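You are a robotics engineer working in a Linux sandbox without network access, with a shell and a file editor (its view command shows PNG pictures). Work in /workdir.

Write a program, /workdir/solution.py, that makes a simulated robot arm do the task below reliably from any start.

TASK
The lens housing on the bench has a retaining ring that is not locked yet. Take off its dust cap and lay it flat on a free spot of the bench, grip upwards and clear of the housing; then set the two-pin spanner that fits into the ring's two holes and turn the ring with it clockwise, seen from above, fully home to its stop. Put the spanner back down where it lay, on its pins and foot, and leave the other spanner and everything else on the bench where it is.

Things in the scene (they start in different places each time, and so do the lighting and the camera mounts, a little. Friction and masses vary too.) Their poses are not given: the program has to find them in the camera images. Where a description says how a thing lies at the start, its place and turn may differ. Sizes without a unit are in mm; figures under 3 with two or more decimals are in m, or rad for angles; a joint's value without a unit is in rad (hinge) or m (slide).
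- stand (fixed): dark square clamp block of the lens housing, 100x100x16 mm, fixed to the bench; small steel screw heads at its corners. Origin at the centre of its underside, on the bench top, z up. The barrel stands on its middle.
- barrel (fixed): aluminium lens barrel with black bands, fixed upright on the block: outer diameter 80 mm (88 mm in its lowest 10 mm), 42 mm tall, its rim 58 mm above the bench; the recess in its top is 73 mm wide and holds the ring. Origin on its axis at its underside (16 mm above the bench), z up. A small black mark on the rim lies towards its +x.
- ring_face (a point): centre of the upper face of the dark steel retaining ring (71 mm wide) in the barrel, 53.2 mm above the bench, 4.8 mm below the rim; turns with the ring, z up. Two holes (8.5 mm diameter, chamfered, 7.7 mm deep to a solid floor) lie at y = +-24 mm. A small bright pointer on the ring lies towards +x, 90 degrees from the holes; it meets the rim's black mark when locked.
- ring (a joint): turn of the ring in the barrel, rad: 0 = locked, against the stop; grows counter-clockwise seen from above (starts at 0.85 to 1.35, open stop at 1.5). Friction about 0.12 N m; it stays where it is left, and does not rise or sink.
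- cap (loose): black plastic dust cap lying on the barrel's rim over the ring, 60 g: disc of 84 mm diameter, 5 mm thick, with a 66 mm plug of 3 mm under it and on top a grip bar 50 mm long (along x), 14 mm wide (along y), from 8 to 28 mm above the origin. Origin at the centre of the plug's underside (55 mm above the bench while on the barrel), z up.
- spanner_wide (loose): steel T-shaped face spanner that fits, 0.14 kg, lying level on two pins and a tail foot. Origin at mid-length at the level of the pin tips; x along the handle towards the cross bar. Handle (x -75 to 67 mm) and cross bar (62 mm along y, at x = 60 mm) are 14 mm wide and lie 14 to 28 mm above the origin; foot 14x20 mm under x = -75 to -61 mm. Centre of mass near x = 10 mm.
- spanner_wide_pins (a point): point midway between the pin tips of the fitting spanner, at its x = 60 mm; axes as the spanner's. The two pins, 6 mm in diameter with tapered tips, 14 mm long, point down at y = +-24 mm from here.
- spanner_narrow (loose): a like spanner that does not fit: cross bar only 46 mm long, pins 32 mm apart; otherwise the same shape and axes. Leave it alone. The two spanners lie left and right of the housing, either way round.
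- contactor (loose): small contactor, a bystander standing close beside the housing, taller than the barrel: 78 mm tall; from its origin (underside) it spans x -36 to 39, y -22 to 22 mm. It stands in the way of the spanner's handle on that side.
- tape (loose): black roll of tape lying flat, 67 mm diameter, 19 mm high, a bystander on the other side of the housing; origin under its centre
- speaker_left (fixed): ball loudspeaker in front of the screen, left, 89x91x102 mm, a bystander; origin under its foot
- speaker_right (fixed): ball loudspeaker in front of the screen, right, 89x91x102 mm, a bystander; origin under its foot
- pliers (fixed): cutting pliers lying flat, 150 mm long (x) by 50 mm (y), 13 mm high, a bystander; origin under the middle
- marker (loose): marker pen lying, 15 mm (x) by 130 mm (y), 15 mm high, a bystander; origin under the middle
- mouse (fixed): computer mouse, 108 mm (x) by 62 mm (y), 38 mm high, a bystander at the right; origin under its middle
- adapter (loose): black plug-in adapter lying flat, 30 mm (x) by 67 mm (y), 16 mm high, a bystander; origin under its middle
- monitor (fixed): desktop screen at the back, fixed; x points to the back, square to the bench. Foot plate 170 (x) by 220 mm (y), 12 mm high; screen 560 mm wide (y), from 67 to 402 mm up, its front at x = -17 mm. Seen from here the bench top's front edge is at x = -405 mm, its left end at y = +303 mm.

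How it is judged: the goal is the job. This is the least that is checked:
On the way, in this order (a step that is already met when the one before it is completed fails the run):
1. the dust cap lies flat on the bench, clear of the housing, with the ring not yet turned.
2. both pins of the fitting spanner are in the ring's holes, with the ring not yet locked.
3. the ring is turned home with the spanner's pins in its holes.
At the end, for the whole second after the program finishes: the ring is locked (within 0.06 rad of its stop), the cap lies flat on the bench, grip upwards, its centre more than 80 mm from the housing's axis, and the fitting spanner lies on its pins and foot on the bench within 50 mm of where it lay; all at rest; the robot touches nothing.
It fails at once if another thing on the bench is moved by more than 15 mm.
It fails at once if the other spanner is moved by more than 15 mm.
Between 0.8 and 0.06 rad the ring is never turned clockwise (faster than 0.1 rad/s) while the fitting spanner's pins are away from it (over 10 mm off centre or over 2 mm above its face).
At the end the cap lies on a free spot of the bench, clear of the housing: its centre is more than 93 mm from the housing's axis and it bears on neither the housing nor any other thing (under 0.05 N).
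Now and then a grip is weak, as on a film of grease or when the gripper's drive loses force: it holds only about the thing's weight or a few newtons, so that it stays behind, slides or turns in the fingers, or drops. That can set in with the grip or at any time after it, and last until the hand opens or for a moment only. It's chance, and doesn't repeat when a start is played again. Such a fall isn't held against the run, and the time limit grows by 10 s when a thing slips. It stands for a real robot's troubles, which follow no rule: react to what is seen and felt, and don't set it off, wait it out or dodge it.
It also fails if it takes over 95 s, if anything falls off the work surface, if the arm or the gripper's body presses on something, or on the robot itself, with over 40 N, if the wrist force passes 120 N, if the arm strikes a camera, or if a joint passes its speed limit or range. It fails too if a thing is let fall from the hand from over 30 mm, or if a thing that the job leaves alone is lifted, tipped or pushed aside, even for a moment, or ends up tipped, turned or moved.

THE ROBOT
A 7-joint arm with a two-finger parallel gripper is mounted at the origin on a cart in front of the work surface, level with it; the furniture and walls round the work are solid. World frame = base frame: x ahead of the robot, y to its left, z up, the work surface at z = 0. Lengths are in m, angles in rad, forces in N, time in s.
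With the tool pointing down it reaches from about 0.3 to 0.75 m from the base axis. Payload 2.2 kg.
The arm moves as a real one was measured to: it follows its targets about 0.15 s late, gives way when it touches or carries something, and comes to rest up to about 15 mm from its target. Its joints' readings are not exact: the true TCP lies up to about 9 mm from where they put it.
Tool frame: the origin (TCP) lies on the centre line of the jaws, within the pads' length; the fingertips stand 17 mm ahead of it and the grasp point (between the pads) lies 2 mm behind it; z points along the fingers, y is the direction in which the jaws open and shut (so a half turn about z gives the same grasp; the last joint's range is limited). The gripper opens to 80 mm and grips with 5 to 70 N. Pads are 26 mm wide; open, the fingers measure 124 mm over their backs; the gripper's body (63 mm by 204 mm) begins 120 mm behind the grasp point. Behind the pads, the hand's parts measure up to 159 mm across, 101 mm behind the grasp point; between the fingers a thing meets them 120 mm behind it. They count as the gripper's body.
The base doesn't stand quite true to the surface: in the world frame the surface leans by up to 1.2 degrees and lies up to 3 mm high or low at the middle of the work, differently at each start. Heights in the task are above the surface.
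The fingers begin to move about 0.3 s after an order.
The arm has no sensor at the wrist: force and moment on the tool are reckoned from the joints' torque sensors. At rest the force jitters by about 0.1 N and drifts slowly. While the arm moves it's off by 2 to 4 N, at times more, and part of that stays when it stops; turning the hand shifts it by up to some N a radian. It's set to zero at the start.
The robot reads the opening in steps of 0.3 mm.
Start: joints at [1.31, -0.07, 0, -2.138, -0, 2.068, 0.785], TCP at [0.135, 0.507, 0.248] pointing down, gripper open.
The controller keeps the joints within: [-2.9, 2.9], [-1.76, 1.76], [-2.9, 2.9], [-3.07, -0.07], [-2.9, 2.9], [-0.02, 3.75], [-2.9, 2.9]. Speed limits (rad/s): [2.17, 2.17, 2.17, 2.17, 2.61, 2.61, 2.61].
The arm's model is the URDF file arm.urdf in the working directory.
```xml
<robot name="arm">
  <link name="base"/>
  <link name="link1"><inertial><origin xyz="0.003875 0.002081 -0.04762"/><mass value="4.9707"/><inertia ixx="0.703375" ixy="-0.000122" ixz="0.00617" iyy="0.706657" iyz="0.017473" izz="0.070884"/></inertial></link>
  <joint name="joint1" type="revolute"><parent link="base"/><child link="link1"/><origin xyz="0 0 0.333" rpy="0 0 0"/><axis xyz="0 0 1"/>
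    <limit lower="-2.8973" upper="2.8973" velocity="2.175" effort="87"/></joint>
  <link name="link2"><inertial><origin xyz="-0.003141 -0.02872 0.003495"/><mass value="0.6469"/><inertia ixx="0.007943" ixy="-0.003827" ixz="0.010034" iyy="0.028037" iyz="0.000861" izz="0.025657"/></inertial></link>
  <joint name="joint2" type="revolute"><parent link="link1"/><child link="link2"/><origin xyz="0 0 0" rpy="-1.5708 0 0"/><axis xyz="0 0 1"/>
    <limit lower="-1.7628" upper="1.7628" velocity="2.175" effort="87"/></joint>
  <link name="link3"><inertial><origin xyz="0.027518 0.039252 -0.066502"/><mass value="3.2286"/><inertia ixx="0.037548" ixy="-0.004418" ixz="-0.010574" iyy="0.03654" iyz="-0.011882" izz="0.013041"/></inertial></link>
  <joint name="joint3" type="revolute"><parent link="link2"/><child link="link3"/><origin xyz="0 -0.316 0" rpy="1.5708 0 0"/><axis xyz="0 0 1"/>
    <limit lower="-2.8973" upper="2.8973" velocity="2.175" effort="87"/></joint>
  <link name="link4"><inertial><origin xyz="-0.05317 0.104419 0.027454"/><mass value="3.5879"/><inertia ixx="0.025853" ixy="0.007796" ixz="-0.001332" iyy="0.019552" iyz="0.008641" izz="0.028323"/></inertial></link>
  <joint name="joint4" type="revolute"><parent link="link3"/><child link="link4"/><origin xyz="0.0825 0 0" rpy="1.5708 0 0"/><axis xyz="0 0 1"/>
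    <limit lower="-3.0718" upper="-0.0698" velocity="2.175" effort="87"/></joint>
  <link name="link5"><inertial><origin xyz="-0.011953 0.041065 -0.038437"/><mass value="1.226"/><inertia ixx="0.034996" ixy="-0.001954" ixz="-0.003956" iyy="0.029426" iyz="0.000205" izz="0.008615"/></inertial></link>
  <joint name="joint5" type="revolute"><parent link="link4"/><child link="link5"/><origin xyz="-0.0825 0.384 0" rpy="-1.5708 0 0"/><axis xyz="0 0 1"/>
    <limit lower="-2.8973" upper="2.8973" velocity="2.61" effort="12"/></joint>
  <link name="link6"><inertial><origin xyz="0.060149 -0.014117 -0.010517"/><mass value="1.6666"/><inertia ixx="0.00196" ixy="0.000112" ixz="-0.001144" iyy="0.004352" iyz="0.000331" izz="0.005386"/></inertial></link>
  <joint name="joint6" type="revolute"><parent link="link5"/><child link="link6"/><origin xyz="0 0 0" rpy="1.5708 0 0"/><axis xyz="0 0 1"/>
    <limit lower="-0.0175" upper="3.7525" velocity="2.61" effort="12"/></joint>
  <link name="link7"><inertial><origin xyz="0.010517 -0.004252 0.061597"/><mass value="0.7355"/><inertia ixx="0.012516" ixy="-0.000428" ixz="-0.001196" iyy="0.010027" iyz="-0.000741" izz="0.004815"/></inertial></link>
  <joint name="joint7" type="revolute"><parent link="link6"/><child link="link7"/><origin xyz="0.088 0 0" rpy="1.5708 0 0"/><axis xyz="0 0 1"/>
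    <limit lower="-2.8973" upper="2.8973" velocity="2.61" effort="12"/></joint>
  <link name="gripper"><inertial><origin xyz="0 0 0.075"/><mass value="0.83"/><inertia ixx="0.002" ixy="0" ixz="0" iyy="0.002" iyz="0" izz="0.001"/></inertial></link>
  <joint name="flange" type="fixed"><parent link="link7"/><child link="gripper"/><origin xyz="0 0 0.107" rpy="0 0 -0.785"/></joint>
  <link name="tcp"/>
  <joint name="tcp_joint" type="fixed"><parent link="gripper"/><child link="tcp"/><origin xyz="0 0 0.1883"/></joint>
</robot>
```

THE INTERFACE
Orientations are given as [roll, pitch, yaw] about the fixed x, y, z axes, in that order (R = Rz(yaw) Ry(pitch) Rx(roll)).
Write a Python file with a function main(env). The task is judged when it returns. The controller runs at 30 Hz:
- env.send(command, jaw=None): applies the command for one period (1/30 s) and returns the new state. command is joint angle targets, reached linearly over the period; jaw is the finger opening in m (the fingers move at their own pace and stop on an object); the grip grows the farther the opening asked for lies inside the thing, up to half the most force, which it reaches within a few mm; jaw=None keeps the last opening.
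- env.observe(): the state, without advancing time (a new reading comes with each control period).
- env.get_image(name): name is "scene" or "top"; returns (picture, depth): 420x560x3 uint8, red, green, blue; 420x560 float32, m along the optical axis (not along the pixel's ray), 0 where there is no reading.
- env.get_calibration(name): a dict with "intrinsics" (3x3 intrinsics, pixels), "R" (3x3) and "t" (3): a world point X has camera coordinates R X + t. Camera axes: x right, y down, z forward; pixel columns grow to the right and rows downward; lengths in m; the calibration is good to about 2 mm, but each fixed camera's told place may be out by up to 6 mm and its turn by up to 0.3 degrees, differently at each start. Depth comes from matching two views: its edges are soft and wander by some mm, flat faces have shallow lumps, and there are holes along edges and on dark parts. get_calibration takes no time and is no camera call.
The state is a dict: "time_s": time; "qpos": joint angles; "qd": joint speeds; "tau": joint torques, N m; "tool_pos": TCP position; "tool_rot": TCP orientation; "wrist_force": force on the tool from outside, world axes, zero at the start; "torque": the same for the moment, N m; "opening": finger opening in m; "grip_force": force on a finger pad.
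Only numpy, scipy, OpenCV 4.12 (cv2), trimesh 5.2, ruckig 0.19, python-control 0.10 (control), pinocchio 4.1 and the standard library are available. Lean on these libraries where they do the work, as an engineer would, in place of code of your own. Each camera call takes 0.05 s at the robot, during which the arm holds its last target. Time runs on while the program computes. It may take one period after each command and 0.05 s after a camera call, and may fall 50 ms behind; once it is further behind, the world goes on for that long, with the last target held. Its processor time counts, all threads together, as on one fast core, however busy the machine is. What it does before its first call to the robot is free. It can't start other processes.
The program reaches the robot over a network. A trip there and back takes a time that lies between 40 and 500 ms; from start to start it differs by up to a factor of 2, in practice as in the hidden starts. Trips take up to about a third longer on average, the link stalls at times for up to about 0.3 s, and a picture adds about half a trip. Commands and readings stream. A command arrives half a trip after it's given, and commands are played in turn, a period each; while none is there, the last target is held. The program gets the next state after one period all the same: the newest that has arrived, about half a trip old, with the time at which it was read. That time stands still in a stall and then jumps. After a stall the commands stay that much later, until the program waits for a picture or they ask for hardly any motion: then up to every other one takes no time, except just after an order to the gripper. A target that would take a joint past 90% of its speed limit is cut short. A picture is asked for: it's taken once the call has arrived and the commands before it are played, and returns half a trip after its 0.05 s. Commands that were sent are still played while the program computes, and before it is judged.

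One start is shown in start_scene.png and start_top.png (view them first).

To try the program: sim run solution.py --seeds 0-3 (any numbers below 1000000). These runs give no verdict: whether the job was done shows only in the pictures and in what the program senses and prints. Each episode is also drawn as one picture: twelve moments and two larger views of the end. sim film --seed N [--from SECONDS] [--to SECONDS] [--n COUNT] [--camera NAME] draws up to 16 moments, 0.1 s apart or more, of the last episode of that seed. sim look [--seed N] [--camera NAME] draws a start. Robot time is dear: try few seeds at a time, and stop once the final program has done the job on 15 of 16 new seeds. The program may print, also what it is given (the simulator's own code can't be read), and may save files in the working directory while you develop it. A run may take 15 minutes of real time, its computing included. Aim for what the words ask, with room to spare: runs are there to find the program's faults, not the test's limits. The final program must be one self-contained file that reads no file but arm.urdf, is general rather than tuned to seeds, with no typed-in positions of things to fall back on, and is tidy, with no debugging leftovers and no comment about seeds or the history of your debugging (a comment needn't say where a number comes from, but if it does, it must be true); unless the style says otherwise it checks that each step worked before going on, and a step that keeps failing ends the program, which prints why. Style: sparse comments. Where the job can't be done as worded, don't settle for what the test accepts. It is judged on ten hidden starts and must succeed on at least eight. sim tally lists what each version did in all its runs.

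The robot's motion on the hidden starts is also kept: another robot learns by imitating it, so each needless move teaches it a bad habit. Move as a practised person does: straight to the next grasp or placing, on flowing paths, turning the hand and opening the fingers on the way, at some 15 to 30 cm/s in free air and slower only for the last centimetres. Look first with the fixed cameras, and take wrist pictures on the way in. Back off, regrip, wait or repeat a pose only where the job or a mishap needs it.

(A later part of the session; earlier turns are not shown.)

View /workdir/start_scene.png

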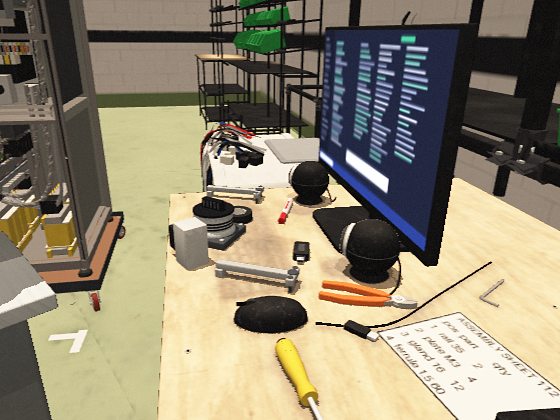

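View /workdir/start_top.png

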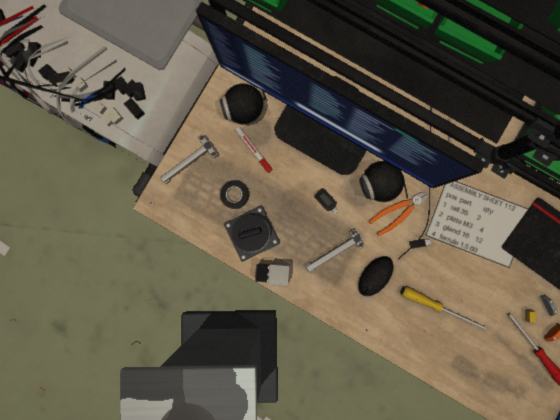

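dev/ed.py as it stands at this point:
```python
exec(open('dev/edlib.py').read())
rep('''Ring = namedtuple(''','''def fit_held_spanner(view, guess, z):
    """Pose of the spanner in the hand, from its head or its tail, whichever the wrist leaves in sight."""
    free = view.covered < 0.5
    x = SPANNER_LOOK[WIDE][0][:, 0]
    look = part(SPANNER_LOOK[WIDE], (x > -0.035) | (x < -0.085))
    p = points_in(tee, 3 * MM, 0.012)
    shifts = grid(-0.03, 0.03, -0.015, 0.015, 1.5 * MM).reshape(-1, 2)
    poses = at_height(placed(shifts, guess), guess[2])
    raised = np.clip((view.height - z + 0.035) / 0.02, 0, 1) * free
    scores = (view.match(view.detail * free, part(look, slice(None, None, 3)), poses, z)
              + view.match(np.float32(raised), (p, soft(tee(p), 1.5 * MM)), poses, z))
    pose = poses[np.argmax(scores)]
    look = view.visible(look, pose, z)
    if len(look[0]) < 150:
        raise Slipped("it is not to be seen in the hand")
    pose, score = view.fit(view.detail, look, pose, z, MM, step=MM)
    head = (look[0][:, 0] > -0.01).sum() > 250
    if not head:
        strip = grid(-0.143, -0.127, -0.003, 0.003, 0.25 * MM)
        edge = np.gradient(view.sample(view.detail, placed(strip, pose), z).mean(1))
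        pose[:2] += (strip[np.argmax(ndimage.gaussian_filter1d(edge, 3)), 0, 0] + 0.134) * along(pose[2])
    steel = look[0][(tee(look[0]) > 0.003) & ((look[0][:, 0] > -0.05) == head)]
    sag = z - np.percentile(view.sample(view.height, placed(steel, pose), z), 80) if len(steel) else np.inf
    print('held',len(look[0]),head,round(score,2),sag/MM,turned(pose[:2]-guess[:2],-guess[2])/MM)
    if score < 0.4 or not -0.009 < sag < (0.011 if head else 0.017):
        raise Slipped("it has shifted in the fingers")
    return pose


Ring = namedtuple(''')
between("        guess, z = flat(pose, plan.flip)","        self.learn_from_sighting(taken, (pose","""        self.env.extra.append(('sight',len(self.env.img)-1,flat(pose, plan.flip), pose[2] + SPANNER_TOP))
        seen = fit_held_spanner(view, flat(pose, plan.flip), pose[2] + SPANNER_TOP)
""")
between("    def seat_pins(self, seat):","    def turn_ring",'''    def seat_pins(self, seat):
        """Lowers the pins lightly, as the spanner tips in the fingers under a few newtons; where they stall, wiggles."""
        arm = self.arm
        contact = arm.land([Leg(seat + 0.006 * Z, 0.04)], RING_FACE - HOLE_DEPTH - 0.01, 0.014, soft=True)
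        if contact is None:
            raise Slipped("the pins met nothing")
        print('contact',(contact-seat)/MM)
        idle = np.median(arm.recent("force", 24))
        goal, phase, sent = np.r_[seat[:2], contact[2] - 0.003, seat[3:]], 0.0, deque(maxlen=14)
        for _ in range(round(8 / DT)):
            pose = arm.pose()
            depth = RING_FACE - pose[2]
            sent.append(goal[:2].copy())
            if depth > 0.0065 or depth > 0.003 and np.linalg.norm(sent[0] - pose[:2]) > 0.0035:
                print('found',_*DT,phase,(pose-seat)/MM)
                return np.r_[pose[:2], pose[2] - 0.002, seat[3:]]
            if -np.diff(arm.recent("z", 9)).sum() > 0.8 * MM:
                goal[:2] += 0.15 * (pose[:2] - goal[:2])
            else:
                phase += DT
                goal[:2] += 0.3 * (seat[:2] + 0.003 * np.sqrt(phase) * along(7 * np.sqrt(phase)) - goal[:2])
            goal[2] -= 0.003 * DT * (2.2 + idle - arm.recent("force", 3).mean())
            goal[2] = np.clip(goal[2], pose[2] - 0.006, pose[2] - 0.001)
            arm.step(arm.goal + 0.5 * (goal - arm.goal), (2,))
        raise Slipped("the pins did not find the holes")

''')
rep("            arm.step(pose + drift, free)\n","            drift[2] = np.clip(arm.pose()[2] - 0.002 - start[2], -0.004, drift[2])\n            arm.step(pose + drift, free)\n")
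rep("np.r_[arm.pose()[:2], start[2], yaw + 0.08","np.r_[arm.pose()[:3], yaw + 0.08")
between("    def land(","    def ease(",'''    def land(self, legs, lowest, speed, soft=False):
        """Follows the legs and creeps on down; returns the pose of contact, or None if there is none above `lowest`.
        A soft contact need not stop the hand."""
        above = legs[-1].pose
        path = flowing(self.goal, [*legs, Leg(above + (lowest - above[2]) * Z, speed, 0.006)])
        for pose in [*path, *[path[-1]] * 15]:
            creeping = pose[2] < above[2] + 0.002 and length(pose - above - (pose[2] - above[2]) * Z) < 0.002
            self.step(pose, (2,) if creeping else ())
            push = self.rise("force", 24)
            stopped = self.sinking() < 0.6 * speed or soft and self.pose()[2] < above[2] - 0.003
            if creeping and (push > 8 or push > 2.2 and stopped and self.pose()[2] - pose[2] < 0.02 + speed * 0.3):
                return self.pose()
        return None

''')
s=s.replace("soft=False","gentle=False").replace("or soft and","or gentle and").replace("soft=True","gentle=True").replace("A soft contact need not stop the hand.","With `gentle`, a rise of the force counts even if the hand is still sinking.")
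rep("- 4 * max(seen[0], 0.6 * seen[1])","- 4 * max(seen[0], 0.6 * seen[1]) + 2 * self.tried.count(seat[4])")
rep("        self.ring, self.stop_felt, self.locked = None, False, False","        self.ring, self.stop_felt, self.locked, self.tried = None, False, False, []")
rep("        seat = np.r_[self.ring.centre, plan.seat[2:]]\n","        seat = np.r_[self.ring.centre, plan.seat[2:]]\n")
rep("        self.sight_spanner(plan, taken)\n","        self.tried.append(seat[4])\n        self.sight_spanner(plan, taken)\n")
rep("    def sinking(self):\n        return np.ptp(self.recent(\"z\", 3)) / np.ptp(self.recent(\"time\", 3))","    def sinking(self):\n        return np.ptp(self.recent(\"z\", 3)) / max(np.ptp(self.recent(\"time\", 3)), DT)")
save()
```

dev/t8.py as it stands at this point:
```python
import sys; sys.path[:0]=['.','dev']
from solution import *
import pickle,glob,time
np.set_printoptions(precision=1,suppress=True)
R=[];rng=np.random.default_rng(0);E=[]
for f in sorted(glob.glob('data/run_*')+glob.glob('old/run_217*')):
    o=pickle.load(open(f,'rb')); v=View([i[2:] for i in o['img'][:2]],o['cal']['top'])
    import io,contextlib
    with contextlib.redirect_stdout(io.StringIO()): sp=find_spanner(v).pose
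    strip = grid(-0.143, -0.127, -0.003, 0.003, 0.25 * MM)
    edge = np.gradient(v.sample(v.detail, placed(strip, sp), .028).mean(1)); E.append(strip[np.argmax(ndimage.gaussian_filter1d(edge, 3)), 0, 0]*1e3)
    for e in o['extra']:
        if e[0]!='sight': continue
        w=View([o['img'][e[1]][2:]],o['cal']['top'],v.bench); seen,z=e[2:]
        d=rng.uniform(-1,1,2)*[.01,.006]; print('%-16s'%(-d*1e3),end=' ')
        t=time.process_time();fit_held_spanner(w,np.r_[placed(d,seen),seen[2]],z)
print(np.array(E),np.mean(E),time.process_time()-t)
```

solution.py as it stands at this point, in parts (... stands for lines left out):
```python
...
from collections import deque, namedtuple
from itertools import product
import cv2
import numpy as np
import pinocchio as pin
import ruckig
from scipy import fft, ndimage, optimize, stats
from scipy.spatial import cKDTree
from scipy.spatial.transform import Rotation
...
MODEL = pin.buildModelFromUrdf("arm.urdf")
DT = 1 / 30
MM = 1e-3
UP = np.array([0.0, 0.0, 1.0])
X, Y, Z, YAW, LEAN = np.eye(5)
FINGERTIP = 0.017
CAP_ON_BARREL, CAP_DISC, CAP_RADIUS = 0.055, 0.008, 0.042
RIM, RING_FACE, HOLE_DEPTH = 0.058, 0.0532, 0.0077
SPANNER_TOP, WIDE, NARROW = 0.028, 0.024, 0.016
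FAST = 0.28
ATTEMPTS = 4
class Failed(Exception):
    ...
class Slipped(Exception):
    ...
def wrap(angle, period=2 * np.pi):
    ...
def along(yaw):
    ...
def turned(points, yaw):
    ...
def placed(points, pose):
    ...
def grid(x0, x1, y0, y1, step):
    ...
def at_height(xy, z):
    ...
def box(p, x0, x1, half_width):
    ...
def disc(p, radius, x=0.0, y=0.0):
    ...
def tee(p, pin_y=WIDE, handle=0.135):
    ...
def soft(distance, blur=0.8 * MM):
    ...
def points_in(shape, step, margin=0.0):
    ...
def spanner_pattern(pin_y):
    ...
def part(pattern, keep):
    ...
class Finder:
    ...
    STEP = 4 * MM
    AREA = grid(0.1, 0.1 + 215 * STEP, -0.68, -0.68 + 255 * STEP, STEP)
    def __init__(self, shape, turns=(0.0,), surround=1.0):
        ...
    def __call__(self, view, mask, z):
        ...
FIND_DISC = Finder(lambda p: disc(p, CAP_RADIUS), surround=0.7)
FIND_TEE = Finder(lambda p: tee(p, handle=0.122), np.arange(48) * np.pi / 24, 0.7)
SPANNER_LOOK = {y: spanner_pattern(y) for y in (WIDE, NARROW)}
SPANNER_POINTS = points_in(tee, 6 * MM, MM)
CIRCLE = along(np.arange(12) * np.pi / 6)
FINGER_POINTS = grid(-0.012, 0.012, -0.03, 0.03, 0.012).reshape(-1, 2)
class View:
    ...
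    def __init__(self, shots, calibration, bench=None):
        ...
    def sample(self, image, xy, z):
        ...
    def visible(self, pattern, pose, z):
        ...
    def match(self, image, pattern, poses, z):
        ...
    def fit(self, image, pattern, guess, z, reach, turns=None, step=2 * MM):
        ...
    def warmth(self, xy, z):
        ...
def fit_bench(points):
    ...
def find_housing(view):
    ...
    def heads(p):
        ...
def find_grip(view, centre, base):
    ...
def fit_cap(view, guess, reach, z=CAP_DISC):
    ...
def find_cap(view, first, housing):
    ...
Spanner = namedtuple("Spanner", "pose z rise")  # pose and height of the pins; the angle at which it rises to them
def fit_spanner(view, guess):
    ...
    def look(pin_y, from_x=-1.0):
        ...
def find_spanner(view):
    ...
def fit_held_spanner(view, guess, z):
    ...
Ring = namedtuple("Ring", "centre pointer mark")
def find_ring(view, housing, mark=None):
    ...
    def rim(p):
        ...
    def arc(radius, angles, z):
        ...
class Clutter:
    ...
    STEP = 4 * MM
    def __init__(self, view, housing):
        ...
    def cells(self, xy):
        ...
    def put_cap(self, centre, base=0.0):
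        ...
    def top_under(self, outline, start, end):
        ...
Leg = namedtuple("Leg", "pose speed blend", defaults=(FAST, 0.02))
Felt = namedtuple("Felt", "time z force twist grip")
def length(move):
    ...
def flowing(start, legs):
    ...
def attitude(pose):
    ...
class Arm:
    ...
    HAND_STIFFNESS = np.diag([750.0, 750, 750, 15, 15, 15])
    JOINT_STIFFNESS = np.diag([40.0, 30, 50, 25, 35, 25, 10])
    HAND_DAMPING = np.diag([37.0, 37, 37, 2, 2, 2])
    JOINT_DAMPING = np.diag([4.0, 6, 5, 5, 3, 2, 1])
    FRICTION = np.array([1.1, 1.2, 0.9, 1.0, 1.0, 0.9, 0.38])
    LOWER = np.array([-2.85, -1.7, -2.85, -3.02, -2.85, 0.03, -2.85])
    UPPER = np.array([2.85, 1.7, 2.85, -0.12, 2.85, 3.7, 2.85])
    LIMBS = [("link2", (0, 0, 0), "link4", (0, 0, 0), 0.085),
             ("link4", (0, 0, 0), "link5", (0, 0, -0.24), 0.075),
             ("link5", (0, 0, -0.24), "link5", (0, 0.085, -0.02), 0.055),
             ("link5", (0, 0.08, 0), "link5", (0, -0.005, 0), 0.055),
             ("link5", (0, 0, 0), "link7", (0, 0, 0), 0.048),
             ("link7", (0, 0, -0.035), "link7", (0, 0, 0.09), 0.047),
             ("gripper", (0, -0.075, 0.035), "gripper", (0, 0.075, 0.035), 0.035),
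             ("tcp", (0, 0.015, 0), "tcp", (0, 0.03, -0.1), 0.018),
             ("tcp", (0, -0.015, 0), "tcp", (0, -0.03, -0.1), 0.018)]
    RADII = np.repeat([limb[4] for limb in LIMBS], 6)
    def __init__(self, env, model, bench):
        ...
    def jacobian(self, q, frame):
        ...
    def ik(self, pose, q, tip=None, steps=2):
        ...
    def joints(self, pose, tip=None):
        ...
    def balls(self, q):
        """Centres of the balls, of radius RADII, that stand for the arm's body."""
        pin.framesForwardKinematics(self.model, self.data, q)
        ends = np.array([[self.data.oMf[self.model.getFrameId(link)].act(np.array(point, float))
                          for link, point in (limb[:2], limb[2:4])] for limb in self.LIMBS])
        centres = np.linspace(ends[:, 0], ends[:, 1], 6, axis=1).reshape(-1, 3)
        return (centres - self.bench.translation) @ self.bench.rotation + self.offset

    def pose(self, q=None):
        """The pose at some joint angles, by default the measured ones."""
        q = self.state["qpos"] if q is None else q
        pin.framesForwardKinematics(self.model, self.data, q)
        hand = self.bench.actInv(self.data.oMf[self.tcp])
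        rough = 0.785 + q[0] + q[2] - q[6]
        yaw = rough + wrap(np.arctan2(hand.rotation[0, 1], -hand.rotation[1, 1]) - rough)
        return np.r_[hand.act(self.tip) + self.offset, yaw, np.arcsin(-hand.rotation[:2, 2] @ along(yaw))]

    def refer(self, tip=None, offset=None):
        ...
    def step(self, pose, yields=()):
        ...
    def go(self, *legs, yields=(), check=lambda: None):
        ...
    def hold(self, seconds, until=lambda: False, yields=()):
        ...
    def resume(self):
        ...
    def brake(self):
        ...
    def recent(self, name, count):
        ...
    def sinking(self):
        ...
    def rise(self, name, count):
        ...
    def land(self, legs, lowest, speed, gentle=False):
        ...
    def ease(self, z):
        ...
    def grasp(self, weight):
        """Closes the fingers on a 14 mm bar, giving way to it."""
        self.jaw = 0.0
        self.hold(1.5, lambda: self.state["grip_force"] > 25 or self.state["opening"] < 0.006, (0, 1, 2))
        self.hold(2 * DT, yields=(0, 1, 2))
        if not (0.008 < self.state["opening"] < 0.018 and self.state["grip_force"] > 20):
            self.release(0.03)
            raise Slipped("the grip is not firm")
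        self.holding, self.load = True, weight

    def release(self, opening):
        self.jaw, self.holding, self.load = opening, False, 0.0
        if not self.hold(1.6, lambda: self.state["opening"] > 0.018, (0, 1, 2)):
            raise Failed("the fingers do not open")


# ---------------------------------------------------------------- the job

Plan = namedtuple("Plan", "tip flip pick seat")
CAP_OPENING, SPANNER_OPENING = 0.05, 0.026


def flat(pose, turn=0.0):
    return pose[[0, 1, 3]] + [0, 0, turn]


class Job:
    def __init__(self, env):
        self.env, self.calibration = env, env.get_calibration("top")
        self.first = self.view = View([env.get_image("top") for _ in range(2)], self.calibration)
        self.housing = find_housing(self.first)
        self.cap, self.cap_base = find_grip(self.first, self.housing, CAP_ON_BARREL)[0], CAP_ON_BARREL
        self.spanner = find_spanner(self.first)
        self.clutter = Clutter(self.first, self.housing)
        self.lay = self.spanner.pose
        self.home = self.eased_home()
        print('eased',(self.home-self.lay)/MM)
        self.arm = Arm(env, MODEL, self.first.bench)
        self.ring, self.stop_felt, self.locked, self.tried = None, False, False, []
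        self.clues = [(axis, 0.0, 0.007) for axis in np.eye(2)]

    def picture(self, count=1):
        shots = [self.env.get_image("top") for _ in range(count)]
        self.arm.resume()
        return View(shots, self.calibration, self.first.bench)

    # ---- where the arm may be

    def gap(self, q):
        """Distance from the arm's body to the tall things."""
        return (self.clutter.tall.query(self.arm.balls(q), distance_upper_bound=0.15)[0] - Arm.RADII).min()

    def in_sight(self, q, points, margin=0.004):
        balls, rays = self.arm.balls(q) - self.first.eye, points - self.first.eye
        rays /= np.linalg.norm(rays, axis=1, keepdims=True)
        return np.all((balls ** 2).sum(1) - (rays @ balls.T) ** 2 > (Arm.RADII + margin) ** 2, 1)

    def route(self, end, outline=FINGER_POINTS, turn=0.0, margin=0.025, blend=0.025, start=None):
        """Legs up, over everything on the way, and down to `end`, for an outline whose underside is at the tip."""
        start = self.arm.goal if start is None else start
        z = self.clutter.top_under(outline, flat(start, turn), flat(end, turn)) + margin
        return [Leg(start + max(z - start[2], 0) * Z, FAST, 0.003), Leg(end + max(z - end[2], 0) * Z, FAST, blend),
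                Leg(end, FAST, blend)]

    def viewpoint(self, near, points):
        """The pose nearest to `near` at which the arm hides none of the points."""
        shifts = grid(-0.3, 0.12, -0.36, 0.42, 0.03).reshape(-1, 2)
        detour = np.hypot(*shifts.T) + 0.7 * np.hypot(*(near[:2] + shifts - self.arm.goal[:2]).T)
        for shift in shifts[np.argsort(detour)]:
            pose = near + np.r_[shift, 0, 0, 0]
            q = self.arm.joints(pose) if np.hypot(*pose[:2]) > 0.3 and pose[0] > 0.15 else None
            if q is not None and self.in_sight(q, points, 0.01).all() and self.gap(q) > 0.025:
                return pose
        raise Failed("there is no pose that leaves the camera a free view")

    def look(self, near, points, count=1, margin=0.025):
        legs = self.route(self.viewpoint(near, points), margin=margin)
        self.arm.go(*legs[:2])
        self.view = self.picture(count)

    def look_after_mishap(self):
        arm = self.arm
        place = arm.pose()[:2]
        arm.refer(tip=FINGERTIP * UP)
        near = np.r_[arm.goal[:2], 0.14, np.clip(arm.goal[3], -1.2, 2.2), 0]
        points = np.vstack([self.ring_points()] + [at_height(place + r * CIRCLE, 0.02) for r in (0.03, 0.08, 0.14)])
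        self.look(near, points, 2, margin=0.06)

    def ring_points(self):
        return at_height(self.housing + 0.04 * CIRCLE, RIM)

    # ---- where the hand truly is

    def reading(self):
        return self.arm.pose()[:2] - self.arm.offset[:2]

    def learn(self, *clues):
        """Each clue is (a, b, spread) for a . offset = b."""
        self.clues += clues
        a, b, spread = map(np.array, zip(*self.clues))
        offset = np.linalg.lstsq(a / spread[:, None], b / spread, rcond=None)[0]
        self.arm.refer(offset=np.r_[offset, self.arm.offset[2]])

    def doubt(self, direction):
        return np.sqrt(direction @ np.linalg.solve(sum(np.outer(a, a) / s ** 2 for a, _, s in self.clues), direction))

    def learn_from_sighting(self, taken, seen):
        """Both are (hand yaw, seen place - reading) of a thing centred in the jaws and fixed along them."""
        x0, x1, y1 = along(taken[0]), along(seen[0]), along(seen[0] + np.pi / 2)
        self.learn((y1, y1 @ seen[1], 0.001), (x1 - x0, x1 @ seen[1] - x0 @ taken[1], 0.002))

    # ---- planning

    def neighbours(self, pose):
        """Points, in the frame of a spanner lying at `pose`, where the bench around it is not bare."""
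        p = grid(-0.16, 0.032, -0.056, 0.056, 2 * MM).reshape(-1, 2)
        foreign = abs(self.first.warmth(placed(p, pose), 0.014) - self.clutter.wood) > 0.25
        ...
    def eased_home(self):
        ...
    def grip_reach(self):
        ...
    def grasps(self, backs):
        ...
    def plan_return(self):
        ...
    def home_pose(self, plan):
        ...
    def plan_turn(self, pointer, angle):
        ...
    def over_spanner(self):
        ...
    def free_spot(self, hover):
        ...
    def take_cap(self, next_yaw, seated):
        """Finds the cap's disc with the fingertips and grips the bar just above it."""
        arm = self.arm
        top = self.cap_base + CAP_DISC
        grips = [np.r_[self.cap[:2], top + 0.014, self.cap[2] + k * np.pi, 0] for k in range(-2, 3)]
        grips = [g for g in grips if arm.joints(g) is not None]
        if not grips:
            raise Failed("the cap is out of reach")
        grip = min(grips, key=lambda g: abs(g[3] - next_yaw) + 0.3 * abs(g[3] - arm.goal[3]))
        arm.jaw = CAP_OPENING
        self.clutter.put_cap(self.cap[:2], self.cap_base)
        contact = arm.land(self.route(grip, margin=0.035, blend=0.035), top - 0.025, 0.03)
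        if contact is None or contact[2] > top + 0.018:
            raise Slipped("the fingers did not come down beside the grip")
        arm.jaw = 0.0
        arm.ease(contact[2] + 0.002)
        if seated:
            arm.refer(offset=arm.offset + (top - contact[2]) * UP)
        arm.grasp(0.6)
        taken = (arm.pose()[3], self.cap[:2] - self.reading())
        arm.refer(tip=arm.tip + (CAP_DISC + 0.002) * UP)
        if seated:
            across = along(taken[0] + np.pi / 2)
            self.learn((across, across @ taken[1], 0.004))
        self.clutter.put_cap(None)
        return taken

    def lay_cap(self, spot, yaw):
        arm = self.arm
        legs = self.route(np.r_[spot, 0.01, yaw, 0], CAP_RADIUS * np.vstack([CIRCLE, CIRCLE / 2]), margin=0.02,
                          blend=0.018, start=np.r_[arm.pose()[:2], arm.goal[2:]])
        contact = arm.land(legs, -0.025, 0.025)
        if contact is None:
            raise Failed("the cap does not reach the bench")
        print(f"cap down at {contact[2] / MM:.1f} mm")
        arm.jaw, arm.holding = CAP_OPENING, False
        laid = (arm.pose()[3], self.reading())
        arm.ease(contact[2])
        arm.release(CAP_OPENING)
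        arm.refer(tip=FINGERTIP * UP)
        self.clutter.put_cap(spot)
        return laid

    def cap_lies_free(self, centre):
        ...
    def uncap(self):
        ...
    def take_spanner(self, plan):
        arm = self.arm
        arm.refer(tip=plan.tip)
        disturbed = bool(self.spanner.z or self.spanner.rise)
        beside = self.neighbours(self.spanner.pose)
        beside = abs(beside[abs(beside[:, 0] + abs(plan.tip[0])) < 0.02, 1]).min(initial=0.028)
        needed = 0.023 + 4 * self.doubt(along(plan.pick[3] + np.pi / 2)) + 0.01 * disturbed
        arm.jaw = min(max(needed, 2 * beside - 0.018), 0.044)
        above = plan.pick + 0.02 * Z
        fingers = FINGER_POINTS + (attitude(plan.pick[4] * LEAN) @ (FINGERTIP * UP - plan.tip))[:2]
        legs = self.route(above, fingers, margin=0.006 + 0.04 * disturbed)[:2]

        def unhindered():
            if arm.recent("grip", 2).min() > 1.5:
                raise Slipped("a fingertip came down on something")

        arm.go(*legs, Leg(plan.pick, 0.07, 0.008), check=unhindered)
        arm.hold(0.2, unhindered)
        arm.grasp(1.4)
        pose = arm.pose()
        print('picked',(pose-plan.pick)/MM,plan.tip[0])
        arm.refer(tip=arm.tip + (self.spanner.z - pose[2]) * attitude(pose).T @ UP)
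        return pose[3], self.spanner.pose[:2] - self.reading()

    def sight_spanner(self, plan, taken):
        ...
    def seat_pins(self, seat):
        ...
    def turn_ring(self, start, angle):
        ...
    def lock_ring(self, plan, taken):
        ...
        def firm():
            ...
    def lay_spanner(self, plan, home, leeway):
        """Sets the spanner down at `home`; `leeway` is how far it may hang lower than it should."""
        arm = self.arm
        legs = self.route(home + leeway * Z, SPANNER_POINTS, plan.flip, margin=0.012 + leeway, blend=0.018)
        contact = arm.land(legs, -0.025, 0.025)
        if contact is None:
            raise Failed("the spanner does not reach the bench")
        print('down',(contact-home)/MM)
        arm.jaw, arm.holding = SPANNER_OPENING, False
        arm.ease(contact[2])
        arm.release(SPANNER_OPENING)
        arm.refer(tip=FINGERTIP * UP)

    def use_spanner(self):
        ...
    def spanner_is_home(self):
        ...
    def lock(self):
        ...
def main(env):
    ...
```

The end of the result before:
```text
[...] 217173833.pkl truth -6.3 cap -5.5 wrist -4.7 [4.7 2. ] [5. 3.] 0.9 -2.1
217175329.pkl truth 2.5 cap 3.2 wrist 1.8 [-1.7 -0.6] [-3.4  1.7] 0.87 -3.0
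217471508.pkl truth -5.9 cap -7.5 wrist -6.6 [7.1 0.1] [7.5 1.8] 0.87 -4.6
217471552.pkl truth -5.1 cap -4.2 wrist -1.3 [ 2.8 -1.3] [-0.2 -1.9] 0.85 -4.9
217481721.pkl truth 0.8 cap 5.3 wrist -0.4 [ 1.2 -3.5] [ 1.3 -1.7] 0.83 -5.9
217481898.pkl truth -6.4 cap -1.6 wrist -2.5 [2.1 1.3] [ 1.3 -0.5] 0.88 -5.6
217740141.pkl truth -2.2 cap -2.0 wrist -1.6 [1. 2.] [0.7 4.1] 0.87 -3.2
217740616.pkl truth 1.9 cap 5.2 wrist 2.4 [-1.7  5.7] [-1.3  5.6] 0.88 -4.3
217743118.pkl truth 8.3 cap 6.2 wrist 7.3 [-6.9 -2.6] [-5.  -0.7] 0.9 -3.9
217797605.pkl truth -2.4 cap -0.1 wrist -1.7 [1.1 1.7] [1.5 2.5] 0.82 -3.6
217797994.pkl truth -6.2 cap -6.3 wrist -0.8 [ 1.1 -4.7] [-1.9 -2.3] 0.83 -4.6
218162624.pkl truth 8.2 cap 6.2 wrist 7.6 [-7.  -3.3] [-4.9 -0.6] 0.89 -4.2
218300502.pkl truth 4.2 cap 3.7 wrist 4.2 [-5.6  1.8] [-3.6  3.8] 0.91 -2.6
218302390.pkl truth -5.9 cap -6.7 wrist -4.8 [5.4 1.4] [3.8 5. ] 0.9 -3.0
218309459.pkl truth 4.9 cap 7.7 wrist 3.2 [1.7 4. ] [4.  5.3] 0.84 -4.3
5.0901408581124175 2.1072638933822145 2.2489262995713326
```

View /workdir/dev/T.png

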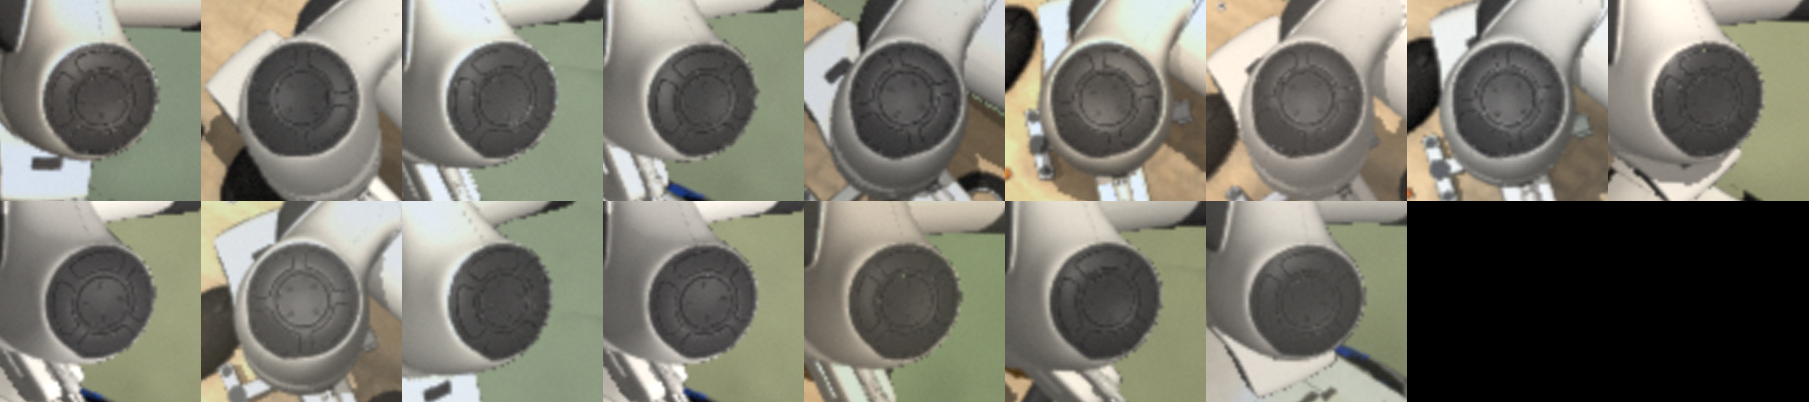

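```bash
cd /workdir; for h in 075 07; do sed "s/0,0,-.08/0,0,-.$h/" dev/t10.py > dev/t10b.py; python dev/t10b.py | tail -1; done
cat > dev/ed.py <<'E'
exec(open('dev/edlib.py').read())
between("    free = view.covered < 0.5\n    x =","    if not head:","""    free = view.covered < 0.5
    x = SPANNER_LOOK[WIDE][0][:, 0]
    look = part(SPANNER_LOOK[WIDE], x > -0.03)
    head = len(view.visible(look, guess, z)[0]) > 0.55 * len(look[0])
    shifts = grid(-0.018, 0.018, -0.012, 0.012, 1.5 * MM).reshape(-1, 2)
    poses = at_height(placed(shifts, guess), guess[2])
    look = look if head else part(SPANNER_LOOK[WIDE], x < -0.085)
    scores = view.match(view.detail * free, part(look, slice(None, None, 2)), poses, z)
    if not head:
        p = points_in(lambda p: box(p, -0.135, -0.095, 0.007), 2 * MM, 0.009)
        raised = np.float32(np.clip((view.height - z + 0.035) / 0.02, 0, 1) * free)
        scores += view.match(raised, (p, soft(tee(p), 1.5 * MM)), poses, z)
    pose = poses[np.argmax(scores)]
    look = view.visible(look, pose, z)
    if len(look[0]) < 120:
        raise Slipped("it is not to be seen in the hand")
    pose, score = view.fit(view.detail, look, pose, z, MM, step=MM)
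""")
rep("look[0][(tee(look[0]) > 0.003) & ((look[0][:, 0] > -0.05) == head)]","look[0][tee(look[0]) > 0.003]")
rep(" + 2 * self.tried.count(seat[4])",""); rep("        self.tried.append(seat[4])\n","")
rep("self.locked, self.tried = None, False, False, []","self.locked = None, False, False")
rep('''def fit_held_spanner(''','''def fit_wrist(view, centre):
    """Where the dark disc on top of the wrist is seen, near `centre`, and how well it matches."""
    p = points_in(lambda p: -abs(disc(p, 0.033)), 1.5 * MM, 0.007)
    pose, score = view.fit(np.log(view.grey + 8), (p, soft(-disc(p, 0.033))), np.r_[centre[:2], 0], centre[2], 0.018,
                           step=3 * MM)
    return pose[:2], score


def fit_held_spanner(''')
rep('''    def pose(self, q=None):''','''    def wrist_top(self):
        pin.framesForwardKinematics(self.model, self.data, self.state["qpos"])
        return self.bench.actInv(self.data.oMf[self.model.getFrameId("link7")].act(-0.075 * UP)) + self.offset

    def pose(self, q=None):''')
between("    def learn_from_sighting","    # ---- planning",'''    def learn_from_wrist(self):
        centre = self.arm.wrist_top()
        seen, score = fit_wrist(self.view, centre)
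        print('wrist',(seen-centre[:2]+self.arm.offset[:2])/MM,score)
        if score > 0.6:
            self.learn(*zip(np.eye(2), seen - centre[:2] + self.arm.offset[:2], (0.003, 0.003)))

    def learn_from_sighting(self, taken, seen):
        """Both are (hand yaw, seen place - reading) of a thing centred in the jaws and fixed along them,
        unless it has slipped: then the clues contradict the others and are dropped."""
        x0, x1, y1 = along(taken[0]), along(seen[0]), along(seen[0] + np.pi / 2)
        clues = (y1, y1 @ seen[1], 0.002), (x1 - x0, x1 @ seen[1] - x0 @ taken[1], 0.003)
        print('clue',[round((a @ self.arm.offset[:2] - b) / np.hypot(s, self.doubt(a)),1) for a,b,s in clues])
        if all(abs(a @ self.arm.offset[:2] - b) < 2.6 * np.hypot(s, self.doubt(a)) for a, b, s in clues):
            self.learn(*clues)

''')
rep("        self.arm.go(*legs[:2])\n        self.view = self.picture(count)\n","""        self.arm.go(*legs[:2])
        self.arm.hold(0.1)
        unknown = self.view is self.first
        self.view = self.picture(count)
        if unknown:
            self.learn_from_wrist()
""")
rep("0.023 + 4 * self.doubt","0.02 + 4 * self.doubt")
rep("""        arm.jaw, arm.holding = CAP_OPENING, False
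        laid = (arm.pose()[3], self.reading())
        arm.ease(contact[2])
        arm.release(CAP_OPENING)""","""        laid = (arm.pose()[3], self.reading())
        arm.put_down(contact[2] + 0.002, 0.036)""")
rep("""        arm.jaw, arm.holding = SPANNER_OPENING, False
        arm.ease(contact[2])
        arm.release(SPANNER_OPENING)""","""        arm.put_down(contact[2], 0.026)""")
rep("CAP_OPENING, SPANNER_OPENING = 0.05, 0.026\n",""); rep("arm.jaw = CAP_OPENING","arm.jaw = 0.05")
between("    def release(self","# ---------------------------------------------------------------- the job",'''    def put_down(self, z, opening):
        self.jaw, self.holding, self.load = opening, False, 0.0
        self.ease(z)
        if not self.hold(1.6, lambda: self.state["opening"] > 0.018, (0, 1, 2)):
            raise Failed("the fingers do not open")


''')
rep("self.release(0.03)","self.put_down(self.goal[2], 0.036)")
rep('push = self.rise("force", 24)','push = self.rise("force", 45 if gentle else 24)')
rep('np.median(arm.recent("force", 24))','np.median(arm.recent("force", 45))')
rep("> 0.0035:","> 0.0033:")
save()
E
python dev/ed.py; sed -i 's/^        t=time.process_time();fit_held_spanner(w,np.r_\[placed(d,seen),seen\[2\]\],z)/        t=time.process_time()\n        try: fit_held_spanner(w,np.r_[placed(d*.6,seen),seen[2]],z)\n        except Slipped as x: print(f,x)/; s/-d\*1e3/-d*600/; s/old\/run_217\*/old\/run_21[78]*/' dev/t8.py; python dev/t8.py
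```

```text
5.0901408581124175 2.1072638933822145 2.6749569124550217
5.0901408581124175 2.1072638933822145 3.30473647149305
[-1.6  1.7]      held 459 False 0.91 8.711002252293987 [-2.1  1.6]
[5.5 3.5]        held 1095 True 0.76 -1.502794967570789 [5.5 3.5]
[-3.8 -3. ]      held 583 False 0.85 8.015771967742849 [-4.6 -3. ]
[-1.3 -1.7]      held 584 False 0.91 6.8566707603891635 [-1.2 -1.7]
[-0.5 -3.1]      held 1055 True 0.83 0.4581037016467282 [-0.5 -3.2]
[-3.8  3.6]      held 1031 True 0.79 2.113795978080618 [-3.7  3.5]
[-4.3  3.4]      held 624 False 0.88 5.275836820163734 [-4.7  3.3]
[-2.8  2.3]      held 1061 True 0.88 3.256269893132033 [-2.7  2.3]
[-4.4 -0.3]      held 376 False 0.87 8.798462550347816 [-4.9 -0.3]
[2.4 0.6]        held 1095 True 0.82 0.8092238529970042 [2.4 0.5]
[5.7 2.7]        held 1095 True 0.89 0.11284405325256985 [5.7 2.7]
[-2.  -1.1]      held 1095 True 0.82 -2.989737013560492 [-2. -1.]
[-1.4  0.8]      held 1095 True 0.83 0.9105812176709444 [-1.4  0.8]
[-6.  -3.5]      held 1095 True 0.83 2.628966994599233 [-6.  -3.4]
[-2.2 -1.1]      held 562 False 0.79 7.74984805286355 [-20.4  -1.2]
[-2.3  0.8]      held 1095 True 0.81 -0.5326711293635322 [3.4 6.7]
[ 4.4 -1.6]      held 660 False 0.51 96.28843810365248 [2.  0.1]
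old/run_218207582.pkl it has shifted in the fingers
[-0.3  1.4]      held 486 False 0.43 93.14016570235586 [-12.    2.7]
old/run_218207582.pkl it has shifted in the fingers
[ 0.2 -2.8]      held 1095 True 0.79 2.3142357539386316 [8.8 6.4]
[-5.2  1. ]      held 1095 True 0.65 0.18646050807785697 [1.2 5.5]
[-0.9  1.3]      held 509 False 0.86 7.800770758003756 [-0.5  2.7]
[-133.  -134.  -134.  -133.2 -132.7 -133.  -133.7 -133.2 -134.2 -133.7
 -133.5 -134.  -133.2 -133.5 -133.5 -133.5 -133.5 -134.  -133.5] -133.5394736842105 0.06322004299999939
```

```bash
cd /workdir; for h in 085 09; do sed "s/0,0,-.08/0,0,-.$h/" dev/t10.py > dev/t10b.py; python dev/t10b.py | tail -1; done; sed -i 's/act(-0.075 \* UP)/act(-0.083 * UP)/' solution.py
cat > dev/inj2.py <<'E'
_send=Rec.send; TR={'n':None}
def send(s,q,jaw=None):
    if TR['n'] is not None:
        TR['n']-=1
        if -12<TR['n']<=0: jaw=.018
        if TR['n']==0: print('INJ drop',s.log[-1][2]['time_s'])
    return _send(s,q,jaw)
Rec.send=send
_m=getattr(Job,WHERE)
def hook(self,*a,**k):
    if TR['n'] is None: TR['n']=STEPS
    return _m(self,*a,**k)
setattr(Job,WHERE,hook)
E
cat > dev/drop.sh <<'E'
cd /workdir; (cat solution.py; echo "TMAX=93;WHERE='$2';STEPS=$3"; cat dev/log.py dev/inj2.py) > dev/x$1.py; sim run dev/x$1.py --seeds $1 | grep -v '^    \(free\|the cap\|plan\|eased\|offset\|ring\|picked\|contact\|down\)\|printed\|1 run'
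E
sh dev/drop.sh 20 lay_cap 12 > dev/o1 & sh dev/drop.sh 21 lock_ring 20 > dev/o2 & sh dev/drop.sh 22 lay_spanner 1 > dev/o3 & sh dev/drop.sh 13 lay_cap 100000 > dev/o4; wait; cat dev/o[1-4]
```

```text
5.0901408581124175 2.1072638933822145 2.106446079560098
5.0901408581124175 2.1072638933822145 2.312181231693012
seed 20: ran (21.67 s, 0.55 s of it while the program computed)
  peaks (forces smoothed over 0.04 s; joint_speed as a share of its limit): {'wrist_N': 14.43, 'joint_speed': 0.59}
    cand 0.8810192 Spanner(pose=array([ 0.65, -0.03,  5.38]), z=0.0, rise=0.0) 0.8439047932624817 True
    INJ drop 6.375
    cap: it is no longer between the fingers
    wrist [-1.07 -5.85] 0.8311672806739807
    find_cap 0.9586793 [ 0.48 -0.14  0.93] 0.063811034 0.6627564
    cap down at 2.8 mm
    cap [2.86 2.33] 0.9306997656822205
    clue [np.float64(0.7), np.float64(-0.0)]
    stopped: the ring's holes are not to be seen
    data/run_218540910.pkl
seed 20 drawn, picture: /workdir/pics/film_36_20.png
seed 21: ran (35.14 s, 0.75 s of it while the program computed)
  peaks (forces smoothed over 0.04 s; joint_speed as a share of its limit): {'wrist_N': 11.16, 'joint_speed': 0.37}
    cand 0.863285 Spanner(pose=array([ 0.59, -0.03,  5.19]), z=0.0, rise=0.0) 0.8713732361793518 True
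    cap down at -0.9 mm
    wrist [3.43 3.04] 0.8937608599662781
    cap [ 7.66 -2.26] 0.9778214693069458
    clue [np.float64(1.4), np.float64(1.3)]
    INJ drop 14.5833
    spanner: the grip has gone weak
    spanner: it is no longer between the fingers
    cand 0.76670456 Spanner(pose=array([ 0.42, -0.37,  5.44]), z=0.0, rise=0.0) 0.7799268364906311 False
    cand 0.67157346 Spanner(pose=array([0.78, 0.19, 4.37]), z=np.float64(0.06532694554430978), rise=np.float64(0.2642424386489166)) 0.3836574852466583 False
    cand 0.64842856 Spanner(pose=array([ 0.32, -0.26,  2.3 ]), z=0.0, rise=0.0) 0.7247511148452759 False
    cand 0.563674 Spanner(pose=array([0.83, 0.3 , 2.19]), z=np.float64(0.044869391472273645), rise=np.float64(0.18707374670920776)) 0.2976221442222595 True
    cand 0.5490082 Spanner(pose=array([0.8 , 0.29, 1.62]), z=np.float64(0.05177188326073512), rise=np.float64(-0.05038543544261178)) 0.31583988666534424 True
    cand 0.53747445 Spanner(pose=array([0.82, 0.27, 1.02]), z=np.float64(0.06243576760217884), rise=np.float64(0.41507262615933765)) 0.14740614593029022 True
    cand 0.52445936 Spanner(pose=array([ 0.57, -0.05,  5.19]), z=0.0, rise=0.0) 0.7502036690711975 True
    left 0.9700000000000006
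    held 981 True 0.84 2.1429624387426656 [-0.57  0.83]
    clue [np.float64(0.3), np.float64(-0.1)]
    found 0.0 0.0 [ 0.27 -0.09 -9.33  0.17  2.78]
    stop 0.08353335853145083 0.5400867530257499 0.4042321443557739 [    4.71    -0.1      1.79 -1053.53     2.19]
    home [-0.27 -1.83 -5.77] (0.0, 0.0) 0.8674388527870178
    left 0.02600000000000069
    the ring is locked and the spanner is back
    data/run_218551363.pkl
seed 21 drawn, picture: /workdir/pics/film_33_21.png
seed 22: ran (36.18 s, 0.57 s of it while the program computed)
  peaks (forces smoothed over 0.04 s; joint_speed as a share of its limit): {'wrist_N': 16.23, 'joint_speed': 0.62}
    cand 0.8762347 Spanner(pose=array([ 0.64, -0.05,  5.47]), z=0.0, rise=0.0) 0.9284385442733765 True
    cap down at 0.4 mm
    wrist [-2.02 -3.63] 0.8708626627922058
    cap [-3.22  4.41] 0.9761334657669067
    clue [np.float64(1.4), np.float64(-0.2)]
    held 1005 True 0.81 2.077990788770939 [1.   0.73]
    clue [np.float64(0.3), np.float64(0.6)]
    found 0.0 0.0 [  0.21   0.01 -10.04   0.3    3.44]
    stop 0.08175484823022061 0.21162512087362106 0.30551835894584656 [   0.85    0.54    1.4  -981.75   -0.14]
    INJ drop 22.3417
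    spanner: it is no longer between the fingers
    cand 0.903392 Spanner(pose=array([ 0.46, -0.15,  4.95]), z=np.float64(0.04402055485547579), rise=np.float64(0.3871862830937515)) 0.7335159778594971 True
    home [ 2.93 -3.26 -5.73] (0.0, 0.0) 0.8966599702835083
    left 0.0039999999999995595
    the ring is locked and the spanner is back
    data/run_218553554.pkl
seed 22 drawn, picture: /workdir/pics/film_34_22.png
seed 13: ran (31.35 s, 0.26 s of it while the program computed)
  peaks (forces smoothed over 0.04 s; joint_speed as a share of its limit): {'wrist_N': 15.12, 'joint_speed': 0.53}
    cand 0.83992624 Spanner(pose=array([ 0.62, -0.05,  5.3 ]), z=0.0, rise=0.0) 0.8989329934120178 True
    cap down at -0.7 mm
    wrist [ 1.6  -0.66] 0.899554431438446
    cap [6.16 1.62] 0.9671138525009155
    clue [np.float64(1.8), np.float64(0.7)]
    held 562 False 0.77 5.895226212654772 [ 7.48 -4.34]
    clue [np.float64(-1.4), np.float64(1.3)]
    found 0.26666666666666666 0.0 [ 0.59  0.7  -6.62 -0.09 -3.25]
    stop 0.08767143648518894 0.08728544438396046 0.22165730595588684 [    2.11    -2.5     -1.82 -1027.67    -1.64]
    home [ 1.24  3.89 18.45] (0.0, 0.0) 0.8171148300170898
    left -0.011999999999999567
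    the ring is locked and the spanner is back
    data/run_218541082.pkl
seed 13 drawn, picture: /workdir/pics/film_35_13.png
```

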